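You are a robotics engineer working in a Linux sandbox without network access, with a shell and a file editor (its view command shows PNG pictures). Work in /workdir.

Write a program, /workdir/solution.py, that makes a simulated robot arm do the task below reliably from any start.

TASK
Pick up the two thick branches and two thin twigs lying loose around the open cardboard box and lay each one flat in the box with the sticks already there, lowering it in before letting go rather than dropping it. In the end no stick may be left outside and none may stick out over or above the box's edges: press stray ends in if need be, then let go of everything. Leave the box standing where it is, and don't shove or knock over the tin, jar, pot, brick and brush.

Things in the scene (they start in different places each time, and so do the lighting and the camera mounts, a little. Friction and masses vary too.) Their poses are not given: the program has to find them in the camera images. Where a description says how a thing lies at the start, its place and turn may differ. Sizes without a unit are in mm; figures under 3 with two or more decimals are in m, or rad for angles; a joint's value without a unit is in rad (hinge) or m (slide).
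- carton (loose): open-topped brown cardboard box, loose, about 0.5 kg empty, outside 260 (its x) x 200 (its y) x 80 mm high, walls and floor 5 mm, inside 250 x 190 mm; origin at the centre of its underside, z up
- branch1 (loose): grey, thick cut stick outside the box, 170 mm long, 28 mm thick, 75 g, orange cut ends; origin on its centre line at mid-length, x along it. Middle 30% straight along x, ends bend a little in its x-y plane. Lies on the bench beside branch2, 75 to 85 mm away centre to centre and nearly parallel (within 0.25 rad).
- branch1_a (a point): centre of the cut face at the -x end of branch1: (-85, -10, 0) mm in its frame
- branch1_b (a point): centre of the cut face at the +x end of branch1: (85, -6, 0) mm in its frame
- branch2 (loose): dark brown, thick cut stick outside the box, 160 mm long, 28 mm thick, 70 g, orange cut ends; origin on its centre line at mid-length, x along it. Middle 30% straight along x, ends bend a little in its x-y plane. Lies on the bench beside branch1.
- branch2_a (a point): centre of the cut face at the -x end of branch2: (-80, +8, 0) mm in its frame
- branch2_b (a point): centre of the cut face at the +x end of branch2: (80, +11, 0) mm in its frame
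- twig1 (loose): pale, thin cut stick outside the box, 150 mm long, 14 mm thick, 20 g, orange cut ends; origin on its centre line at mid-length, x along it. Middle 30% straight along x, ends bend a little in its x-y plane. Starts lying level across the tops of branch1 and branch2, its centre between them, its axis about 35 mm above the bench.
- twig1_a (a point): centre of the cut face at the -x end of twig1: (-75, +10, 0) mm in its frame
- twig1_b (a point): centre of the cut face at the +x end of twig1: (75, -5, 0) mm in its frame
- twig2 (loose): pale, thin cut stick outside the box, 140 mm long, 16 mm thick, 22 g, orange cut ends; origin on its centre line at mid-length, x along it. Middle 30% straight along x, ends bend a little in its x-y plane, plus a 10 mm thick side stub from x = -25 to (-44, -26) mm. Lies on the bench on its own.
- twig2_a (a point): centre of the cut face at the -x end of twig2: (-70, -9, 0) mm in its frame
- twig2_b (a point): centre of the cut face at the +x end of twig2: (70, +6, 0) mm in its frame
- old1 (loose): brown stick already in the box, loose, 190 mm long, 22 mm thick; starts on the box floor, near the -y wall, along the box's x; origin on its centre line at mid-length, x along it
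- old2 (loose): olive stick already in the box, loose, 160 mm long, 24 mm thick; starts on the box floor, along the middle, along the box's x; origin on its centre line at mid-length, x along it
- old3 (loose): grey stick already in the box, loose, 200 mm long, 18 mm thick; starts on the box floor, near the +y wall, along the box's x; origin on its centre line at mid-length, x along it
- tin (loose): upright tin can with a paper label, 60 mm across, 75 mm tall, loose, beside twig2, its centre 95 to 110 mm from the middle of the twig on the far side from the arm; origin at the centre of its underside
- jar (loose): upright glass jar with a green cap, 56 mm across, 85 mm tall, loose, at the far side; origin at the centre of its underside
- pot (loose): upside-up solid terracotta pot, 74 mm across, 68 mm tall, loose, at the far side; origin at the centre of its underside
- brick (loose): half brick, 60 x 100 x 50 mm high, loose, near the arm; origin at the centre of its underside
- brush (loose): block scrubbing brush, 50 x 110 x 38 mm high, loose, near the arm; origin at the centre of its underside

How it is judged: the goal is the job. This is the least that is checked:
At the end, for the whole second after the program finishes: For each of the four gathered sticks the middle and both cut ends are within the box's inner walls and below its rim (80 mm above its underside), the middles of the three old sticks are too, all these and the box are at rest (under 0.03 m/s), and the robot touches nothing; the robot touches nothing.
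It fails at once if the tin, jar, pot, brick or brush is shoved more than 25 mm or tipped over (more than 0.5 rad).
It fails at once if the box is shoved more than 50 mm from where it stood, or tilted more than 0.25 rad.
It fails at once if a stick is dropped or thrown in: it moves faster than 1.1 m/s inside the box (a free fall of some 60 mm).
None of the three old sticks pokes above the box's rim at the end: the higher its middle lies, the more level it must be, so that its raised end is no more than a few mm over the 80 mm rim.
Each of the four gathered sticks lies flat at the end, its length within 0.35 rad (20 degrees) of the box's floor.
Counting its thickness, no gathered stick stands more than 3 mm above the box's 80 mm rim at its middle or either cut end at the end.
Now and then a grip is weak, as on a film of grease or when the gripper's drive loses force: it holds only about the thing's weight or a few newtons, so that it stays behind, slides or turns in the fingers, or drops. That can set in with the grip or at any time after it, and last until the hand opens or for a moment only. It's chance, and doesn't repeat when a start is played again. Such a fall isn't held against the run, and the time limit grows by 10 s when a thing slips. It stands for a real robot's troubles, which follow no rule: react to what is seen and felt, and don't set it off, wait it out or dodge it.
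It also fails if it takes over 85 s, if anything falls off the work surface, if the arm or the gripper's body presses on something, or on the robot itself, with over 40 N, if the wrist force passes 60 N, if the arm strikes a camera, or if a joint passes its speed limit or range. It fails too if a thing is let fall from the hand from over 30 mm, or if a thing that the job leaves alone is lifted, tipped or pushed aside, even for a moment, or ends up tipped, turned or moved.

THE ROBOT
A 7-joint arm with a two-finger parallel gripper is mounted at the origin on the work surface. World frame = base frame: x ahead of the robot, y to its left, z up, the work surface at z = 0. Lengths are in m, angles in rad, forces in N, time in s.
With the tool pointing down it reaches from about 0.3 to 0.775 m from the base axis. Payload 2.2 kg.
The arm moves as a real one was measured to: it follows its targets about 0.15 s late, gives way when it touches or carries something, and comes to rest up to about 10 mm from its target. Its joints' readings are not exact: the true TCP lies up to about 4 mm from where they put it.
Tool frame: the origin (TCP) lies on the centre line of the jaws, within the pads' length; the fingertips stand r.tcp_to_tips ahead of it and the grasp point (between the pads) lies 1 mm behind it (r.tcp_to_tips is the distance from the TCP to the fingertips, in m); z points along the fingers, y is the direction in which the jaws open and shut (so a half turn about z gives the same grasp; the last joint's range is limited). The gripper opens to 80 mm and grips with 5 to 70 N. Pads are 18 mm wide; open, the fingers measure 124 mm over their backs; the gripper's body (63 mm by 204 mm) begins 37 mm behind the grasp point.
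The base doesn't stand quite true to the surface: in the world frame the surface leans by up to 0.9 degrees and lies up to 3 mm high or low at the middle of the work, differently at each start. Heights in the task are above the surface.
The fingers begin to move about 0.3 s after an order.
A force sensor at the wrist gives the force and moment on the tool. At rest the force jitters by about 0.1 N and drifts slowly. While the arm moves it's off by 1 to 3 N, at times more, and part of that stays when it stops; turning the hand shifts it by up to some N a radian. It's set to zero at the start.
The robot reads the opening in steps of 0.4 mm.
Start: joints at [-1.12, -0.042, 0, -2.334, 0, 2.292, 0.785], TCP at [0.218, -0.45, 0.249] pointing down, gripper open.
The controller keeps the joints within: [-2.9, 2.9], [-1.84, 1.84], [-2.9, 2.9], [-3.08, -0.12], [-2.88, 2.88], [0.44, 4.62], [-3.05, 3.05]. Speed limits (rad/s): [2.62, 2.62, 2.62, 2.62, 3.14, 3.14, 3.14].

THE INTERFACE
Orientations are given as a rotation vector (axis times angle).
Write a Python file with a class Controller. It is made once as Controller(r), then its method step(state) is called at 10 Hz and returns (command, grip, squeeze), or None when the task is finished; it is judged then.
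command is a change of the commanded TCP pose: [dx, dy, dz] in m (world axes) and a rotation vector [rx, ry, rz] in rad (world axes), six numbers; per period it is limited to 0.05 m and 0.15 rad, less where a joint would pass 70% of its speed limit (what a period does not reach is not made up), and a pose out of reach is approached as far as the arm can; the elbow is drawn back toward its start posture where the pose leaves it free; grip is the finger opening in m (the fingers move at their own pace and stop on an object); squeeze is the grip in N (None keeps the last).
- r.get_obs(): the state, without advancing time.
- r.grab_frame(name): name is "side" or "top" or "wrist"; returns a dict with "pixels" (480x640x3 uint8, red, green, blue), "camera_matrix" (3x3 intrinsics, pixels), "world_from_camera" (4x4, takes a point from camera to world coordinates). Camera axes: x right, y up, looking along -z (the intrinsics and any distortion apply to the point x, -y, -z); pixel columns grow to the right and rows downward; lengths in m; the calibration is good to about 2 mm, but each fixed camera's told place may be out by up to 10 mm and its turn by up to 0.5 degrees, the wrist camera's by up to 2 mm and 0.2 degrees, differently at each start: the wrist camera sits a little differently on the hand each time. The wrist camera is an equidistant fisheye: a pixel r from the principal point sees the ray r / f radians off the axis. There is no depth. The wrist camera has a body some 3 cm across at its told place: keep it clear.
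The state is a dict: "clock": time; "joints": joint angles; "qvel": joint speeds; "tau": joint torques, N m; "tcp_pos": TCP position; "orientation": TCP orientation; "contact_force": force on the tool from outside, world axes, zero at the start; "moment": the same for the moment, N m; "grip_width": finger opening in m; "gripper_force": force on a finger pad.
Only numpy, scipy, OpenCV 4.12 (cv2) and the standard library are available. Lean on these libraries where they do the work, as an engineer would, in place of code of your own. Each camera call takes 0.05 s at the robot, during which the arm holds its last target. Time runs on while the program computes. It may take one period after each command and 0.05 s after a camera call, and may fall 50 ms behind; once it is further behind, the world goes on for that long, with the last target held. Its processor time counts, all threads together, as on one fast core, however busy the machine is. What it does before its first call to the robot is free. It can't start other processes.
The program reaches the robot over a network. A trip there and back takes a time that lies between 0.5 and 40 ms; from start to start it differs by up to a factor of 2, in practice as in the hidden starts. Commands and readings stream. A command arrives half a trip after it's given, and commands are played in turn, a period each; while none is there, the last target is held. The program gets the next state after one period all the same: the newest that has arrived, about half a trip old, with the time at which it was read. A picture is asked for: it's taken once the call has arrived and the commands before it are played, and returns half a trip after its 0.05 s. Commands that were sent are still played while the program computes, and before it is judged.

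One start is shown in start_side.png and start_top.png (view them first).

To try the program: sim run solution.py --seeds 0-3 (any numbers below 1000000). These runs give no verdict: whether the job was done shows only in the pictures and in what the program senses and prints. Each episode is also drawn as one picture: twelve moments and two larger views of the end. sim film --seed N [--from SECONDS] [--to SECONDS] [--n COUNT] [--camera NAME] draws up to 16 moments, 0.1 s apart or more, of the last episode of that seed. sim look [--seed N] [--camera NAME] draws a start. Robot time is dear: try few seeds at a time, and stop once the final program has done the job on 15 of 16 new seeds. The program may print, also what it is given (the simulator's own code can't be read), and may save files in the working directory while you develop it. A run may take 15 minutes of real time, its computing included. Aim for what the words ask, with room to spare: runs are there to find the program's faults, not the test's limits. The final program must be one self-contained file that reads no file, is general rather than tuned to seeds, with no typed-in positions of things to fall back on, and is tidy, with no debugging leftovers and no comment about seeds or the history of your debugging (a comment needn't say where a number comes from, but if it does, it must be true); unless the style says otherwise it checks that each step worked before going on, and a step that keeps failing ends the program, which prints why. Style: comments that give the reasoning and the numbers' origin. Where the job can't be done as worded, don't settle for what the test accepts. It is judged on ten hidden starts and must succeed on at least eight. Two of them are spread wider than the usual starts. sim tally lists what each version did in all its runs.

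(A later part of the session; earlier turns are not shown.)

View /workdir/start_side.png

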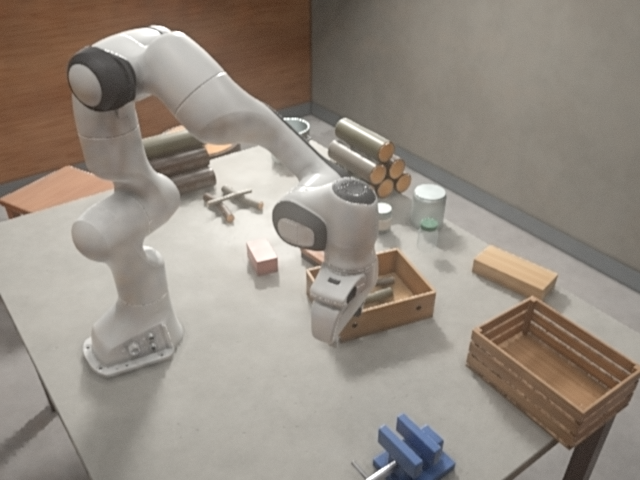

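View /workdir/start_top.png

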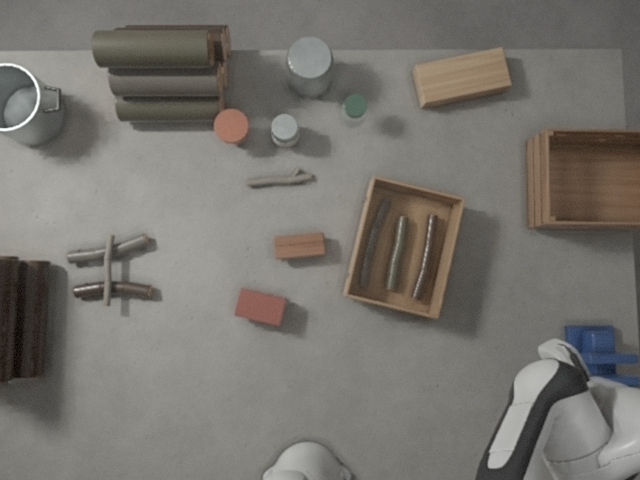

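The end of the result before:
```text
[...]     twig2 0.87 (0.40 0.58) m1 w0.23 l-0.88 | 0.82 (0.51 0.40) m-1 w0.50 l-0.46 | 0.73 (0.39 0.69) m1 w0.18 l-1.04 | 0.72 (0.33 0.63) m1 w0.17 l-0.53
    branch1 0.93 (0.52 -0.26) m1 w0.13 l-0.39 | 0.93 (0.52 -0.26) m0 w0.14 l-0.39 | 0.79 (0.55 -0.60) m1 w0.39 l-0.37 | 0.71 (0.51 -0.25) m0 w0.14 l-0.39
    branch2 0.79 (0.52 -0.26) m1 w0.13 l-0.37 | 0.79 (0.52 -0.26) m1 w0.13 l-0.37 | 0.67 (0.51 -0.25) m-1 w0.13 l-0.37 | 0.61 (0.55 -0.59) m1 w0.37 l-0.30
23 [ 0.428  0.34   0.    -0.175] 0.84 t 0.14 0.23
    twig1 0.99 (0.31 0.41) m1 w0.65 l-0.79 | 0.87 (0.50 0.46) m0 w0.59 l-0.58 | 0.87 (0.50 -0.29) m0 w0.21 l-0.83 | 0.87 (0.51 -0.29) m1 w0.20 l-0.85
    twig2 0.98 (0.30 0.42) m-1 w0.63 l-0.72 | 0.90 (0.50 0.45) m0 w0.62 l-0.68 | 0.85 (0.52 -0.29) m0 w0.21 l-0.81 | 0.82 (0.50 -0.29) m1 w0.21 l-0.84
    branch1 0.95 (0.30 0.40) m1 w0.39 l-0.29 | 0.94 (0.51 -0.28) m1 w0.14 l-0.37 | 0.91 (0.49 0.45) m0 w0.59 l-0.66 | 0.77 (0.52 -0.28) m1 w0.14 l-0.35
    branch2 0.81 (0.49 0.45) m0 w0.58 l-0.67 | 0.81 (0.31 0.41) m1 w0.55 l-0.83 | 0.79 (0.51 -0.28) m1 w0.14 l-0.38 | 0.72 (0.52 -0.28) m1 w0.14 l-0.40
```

```bash
cd /workdir; python3 - <<'E'
s=open('dev/v1.py').read()
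a=s.index('def flat_probes'); b=s.index('def find_box')
new='''
def flat_outline(kind):
    s=np.linspace(-0.46,0.46,14)*kind.length
    c=kind.centre(s); n=np.cross([0,0,1],kind.tangent(s))
    e=np.repeat([-.5,.5],3)*kind.length
    edge=np.vstack([c+kind.radius*n,c-kind.radius*n,kind.centre(e)])
    normal=np.vstack([n,-n,kind.tangent(e)*np.sign(e)[:,None]])
    if kind.stub:
        keep=np.linalg.norm(edge-STUB.mean(0),axis=1)>0.010
        t=unit(STUB[1]-STUB[0]); n=np.cross([0,0,1],t); m=STUB[1]-0.008*t
        edge=np.vstack([edge[keep],m+0.005*n,m-0.005*n,STUB[1]]); normal=np.vstack([normal[keep],n,-n,t])
    return edge,normal

STEPS=np.array(list(itertools.product(range(-2,3),repeat=3)),float)
def slide_template(view,kind,xy,z,yaw,mirror,steps):
    edge,normal=flat_outline(kind)
    pts=edge+np.array([-0.006,0.006,-0.002,0.002])[:,None,None]*normal
    pts=(pts[...,0]+1j*mirror*pts[...,1]).ravel()
    c=xy[0]+1j*xy[1]
    for step in steps:
        yaws=yaw+STEPS[:,2]*step*12
        cs=c+(STEPS[:,0]*2+1j*STEPS[:,1])*step*np.exp(1j*yaw)
        w=cs[:,None]+np.exp(1j*yaws)[:,None]*pts
        v=view.read(view.both,np.stack([w.real,w.imag,np.full(w.shape,z)],-1),0).reshape(len(w),4,-1,2)
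        tint=np.maximum(np.tanh((v[:,0,:,0]-v[:,1,:,0])/0.03),-0.3)
        edge=np.tanh(abs(v[:,2,:,1]-v[:,3,:,1])/0.10)
        score=(0.65*tint+0.35*edge).mean(1)
        i=score.argmax(); c,yaw=cs[i],yaws[i]
    return Stick(kind,np.array([c.real,c.imag,z]),rot('z',yaw)@np.diag([1,mirror,mirror]),score[i])

def disc(d): n=int(d/CELL)|1; return cv2.getStructuringElement(cv2.MORPH_ELLIPSE,(n,n))
WARM={TWIG1:(0.03,0.10),TWIG2:(0.03,0.10),BRANCH1:(0.015,0.075),BRANCH2:(0.065,0.25)}
def stick_candidates(view,kinds):
    view.both=np.dstack([view.warm,view.light])
    warm=plan(view,view.warm,0.015)
    bulky=cv2.morphologyEx((warm>0.09).astype(np.uint8),cv2.MORPH_OPEN,disc(0.052))
    bulky=cv2.dilate(bulky,disc(0.012))
    free=(cv2.dilate(bulky,disc(0.02))==0)&(np.linalg.norm(GRID,axis=-1)<0.8)
    image=np.clip(warm,-0.01,0.05)/0.05*(1-bulky)
    yaws=np.radians(np.arange(0,180,10))
    out=[]
    for r in {k.radius>0.01 for k in kinds}:
        half=(0.082,0.014) if r else (0.072,0.008)
        score,yaw=best_rect(image,half,yaws,0.02,0.016)
        for i in peaks(score*free,8,0.18,0.035):
            for k in kinds:
                if (k.radius>0.01)!=r: continue
                fits=[slide_template(view,k,GRID[i],k.radius,yaw[i]+t,m,(0.004,0.002,0.0008)) for t in (0,np.pi) for m in (1,-1)]
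                f=max(fits,key=lambda f:f.score)
                w=np.median(view.read(view.warm,f.at(np.linspace(-.4,.4,15)*k.length),0))
                f.score-=4*max(0,WARM[k][0]-w,w-WARM[k][1])
                out.append(f)
    return out

def same_stick(a,b):
    pa,pb=(s.at(np.linspace(-.5,.5,15)*s.kind.length)[:,:2] for s in (a,b))
    return np.mean(np.linalg.norm(pa[:,None]-pb,axis=-1).min(1)<0.016)>0.5

def assign(cands,kinds):
    cands=[c for c in cands if c.score>0.45]
    clash={(id(a),id(b)) for a,b in itertools.permutations(cands,2) if same_stick(a,b)}
    best,top=[],0
    for combo in itertools.product(*[[None]+sorted([c for c in cands if c.kind is k],key=lambda c:-c.score)[:5] for k in kinds]):
        combo=[c for c in combo if c]
        total=sum(c.score-0.3 for c in combo)
        if total>top and not any((id(a),id(b)) in clash for a,b in itertools.combinations(combo,2)): best,top=combo,total
    return best

'''
open('dev/v1.py','w').write(s[:a]+new+s[b:])
E
cat > dev/t1.py <<'E'
import pickle,glob,cv2,numpy as np,time,sys
sys.path.insert(0,'dev')
from v1 import *
ds=[pickle.load(open(f,'rb')) for f in sorted(glob.glob('data/start_*.pkl'))]
ims=[]
col={TWIG1:(0,255,255),TWIG2:(255,0,255),BRANCH1:(255,100,0),BRANCH2:(0,0,255)}
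for n,d in enumerate(ds):
    v=View(d['top'],False)
    t1=time.process_time()
    c=stick_candidates(v,KINDS); a=assign(c,KINDS)
    out='%d t %.2f '%(n,time.process_time()-t1)
    im=cv2.resize(d['top']['pixels'][...,::-1],None,fx=2,fy=2)
    for f in a:
        s=np.linspace(-.4,.4,15)*f.kind.length
        alt=[g.score for g in c if not any(same_stick(g,h) for h in a) and g.kind is f.kind]
        out+='| %s %.2f alt%.2f m%d w%.3f '%(f.kind.name,f.score,max(alt+[0]),round(f.R[2,2]),np.median(v.read(v.warm,f.at(s))))
        for p in v.project(f.pos+flat_outline(f.kind)[0]@f.R.T): cv2.circle(im,tuple(np.int32(np.round(p*2+.5))),1,col[f.kind],-1)
    print(out)
    m=np.mean([v.project(f.pos) for f in a],0)*2
    ims.append(cv2.getRectSubPix(im,(480,320),tuple(m)))
cv2.imwrite('pics/c.png',np.vstack([np.hstack(ims[i:i+4]) for i in range(0,24,4)]))
E
python3 dev/t1.py
```

View /workdir/pics/c.png

```text
0 t 0.42 | twig1 0.79 alt0.40 m-1 w0.023 | twig2 0.79 alt0.37 m-1 w0.028 | branch1 0.86 alt0.40 m1 w0.071 | branch2 0.90 alt0.84 m1 w0.170 
1 t 0.40 | twig1 0.73 alt0.00 m1 w0.060 | twig2 0.86 alt0.00 m1 w0.063 | branch1 0.69 alt0.00 m-1 w0.056 | branch2 0.91 alt0.00 m1 w0.144 
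2 t 0.40 | twig1 0.82 alt0.74 m-1 w0.062 | twig2 0.85 alt0.67 m1 w0.055 | branch2 0.89 alt0.59 m-1 w0.135 
3 t 0.41 | twig1 0.89 alt0.58 m-1 w0.048 | twig2 0.75 alt0.58 m1 w0.045 | branch1 0.73 alt0.44 m1 w0.116 | branch2 0.80 alt0.74 m-1 w0.263 
4 t 0.46 | twig1 0.59 alt0.56 m1 w0.044 | twig2 0.60 alt0.38 m1 w0.038 | branch1 0.75 alt0.00 m1 w0.042 | branch2 0.91 alt0.00 m1 w0.161 
5 t 0.44 | twig1 0.91 alt0.00 m-1 w0.062 | twig2 0.78 alt0.00 m1 w0.050 | branch1 0.66 alt0.00 m1 w0.041 | branch2 0.92 alt0.00 m1 w0.150 
6 t 0.42 | twig1 0.79 alt0.63 m1 w0.100 | twig2 0.77 alt0.58 m-1 w0.091 | branch2 0.89 alt0.60 m-1 w0.212 
7 t 0.43 | twig1 0.83 alt0.49 m-1 w0.042 | twig2 0.48 alt0.46 m-1 w0.147 | branch1 0.75 alt0.27 m1 w0.029 | branch2 0.93 alt0.67 m1 w0.150 
8 t 0.40 | twig1 0.89 alt0.41 m-1 w0.040 | twig2 0.67 alt0.38 m-1 w0.121 | branch1 0.66 alt0.56 m-1 w0.014 | branch2 0.68 alt0.52 m-1 w0.284 
9 t 0.41 | twig1 0.87 alt0.00 m-1 w0.055 | branch1 0.84 alt0.00 m1 w0.040 | branch2 0.94 alt0.00 m1 w0.156 
10 t 0.39 | twig1 0.84 alt0.40 m-1 w0.049 | branch1 0.79 alt0.35 m-1 w0.029 | branch2 0.90 alt0.57 m1 w0.104 
11 t 0.43 | twig1 0.84 alt0.00 m-1 w0.057 | twig2 0.84 alt0.00 m-1 w0.072 | branch1 0.82 alt0.00 m1 w0.046 | branch2 0.93 alt0.00 m1 w0.121 
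12 t 0.44 | twig1 0.90 alt0.00 m-1 w0.061 | twig2 0.78 alt0.00 m-1 w0.056 | branch1 0.72 alt0.00 m1 w0.051 | branch2 0.94 alt0.00 m1 w0.128 
13 t 0.41 | twig1 0.75 alt0.40 m-1 w0.035 | twig2 0.63 alt0.46 m-1 w0.131 | branch1 0.56 alt0.00 m-1 w0.030 | branch2 0.60 alt0.00 m1 w0.253 
14 t 0.44 | twig1 0.84 alt0.00 m1 w0.049 | twig2 0.74 alt0.00 m1 w0.062 | branch1 0.69 alt0.00 m-1 w0.052 | branch2 0.95 alt0.00 m-1 w0.146 
15 t 0.40 | twig1 0.85 alt0.00 m-1 w0.045 | twig2 0.75 alt0.00 m-1 w0.052 | branch1 0.74 alt0.00 m-1 w0.035 | branch2 0.88 alt0.00 m1 w0.097 
16 t 0.40 | twig1 0.56 alt0.38 m-1 w0.093 | twig2 0.80 alt0.42 m1 w0.062 | branch2 0.94 alt0.52 m1 w0.142 
17 t 0.41 | twig1 0.68 alt0.54 m-1 w0.098 | twig2 0.80 alt0.51 m1 w0.023 | branch1 0.90 alt0.48 m1 w0.084 | branch2 0.72 alt0.47 m-1 w0.104 
18 t 0.40 | twig1 0.86 alt0.00 m1 w0.066 | twig2 0.74 alt0.00 m1 w0.065 | branch1 0.83 alt0.00 m-1 w0.062 | branch2 0.94 alt0.00 m1 w0.173 
19 t 0.42 | twig1 0.72 alt0.38 m-1 w0.047 | twig2 0.88 alt0.38 m1 w0.049 | branch1 0.73 alt0.36 m1 w0.035 | branch2 0.88 alt0.77 m-1 w0.152 
20 t 0.43 | twig1 0.84 alt0.46 m-1 w0.048 | branch2 0.85 alt0.48 m1 w0.111 
21 t 0.43 | twig1 0.66 alt0.54 m-1 w0.165 | branch1 0.82 alt0.57 m1 w0.036 | branch2 0.79 alt0.76 m-1 w0.221 
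22 t 0.42 | twig1 0.87 alt0.00 m-1 w0.029 | branch1 0.70 alt0.00 m-1 w0.015 | branch2 0.90 alt0.00 m1 w0.138 
23 t 0.39 | twig1 0.86 alt0.67 m-1 w0.069 | twig2 0.79 alt0.73 m-1 w0.070 | branch2 0.93 alt0.66 m1 w0.139
```

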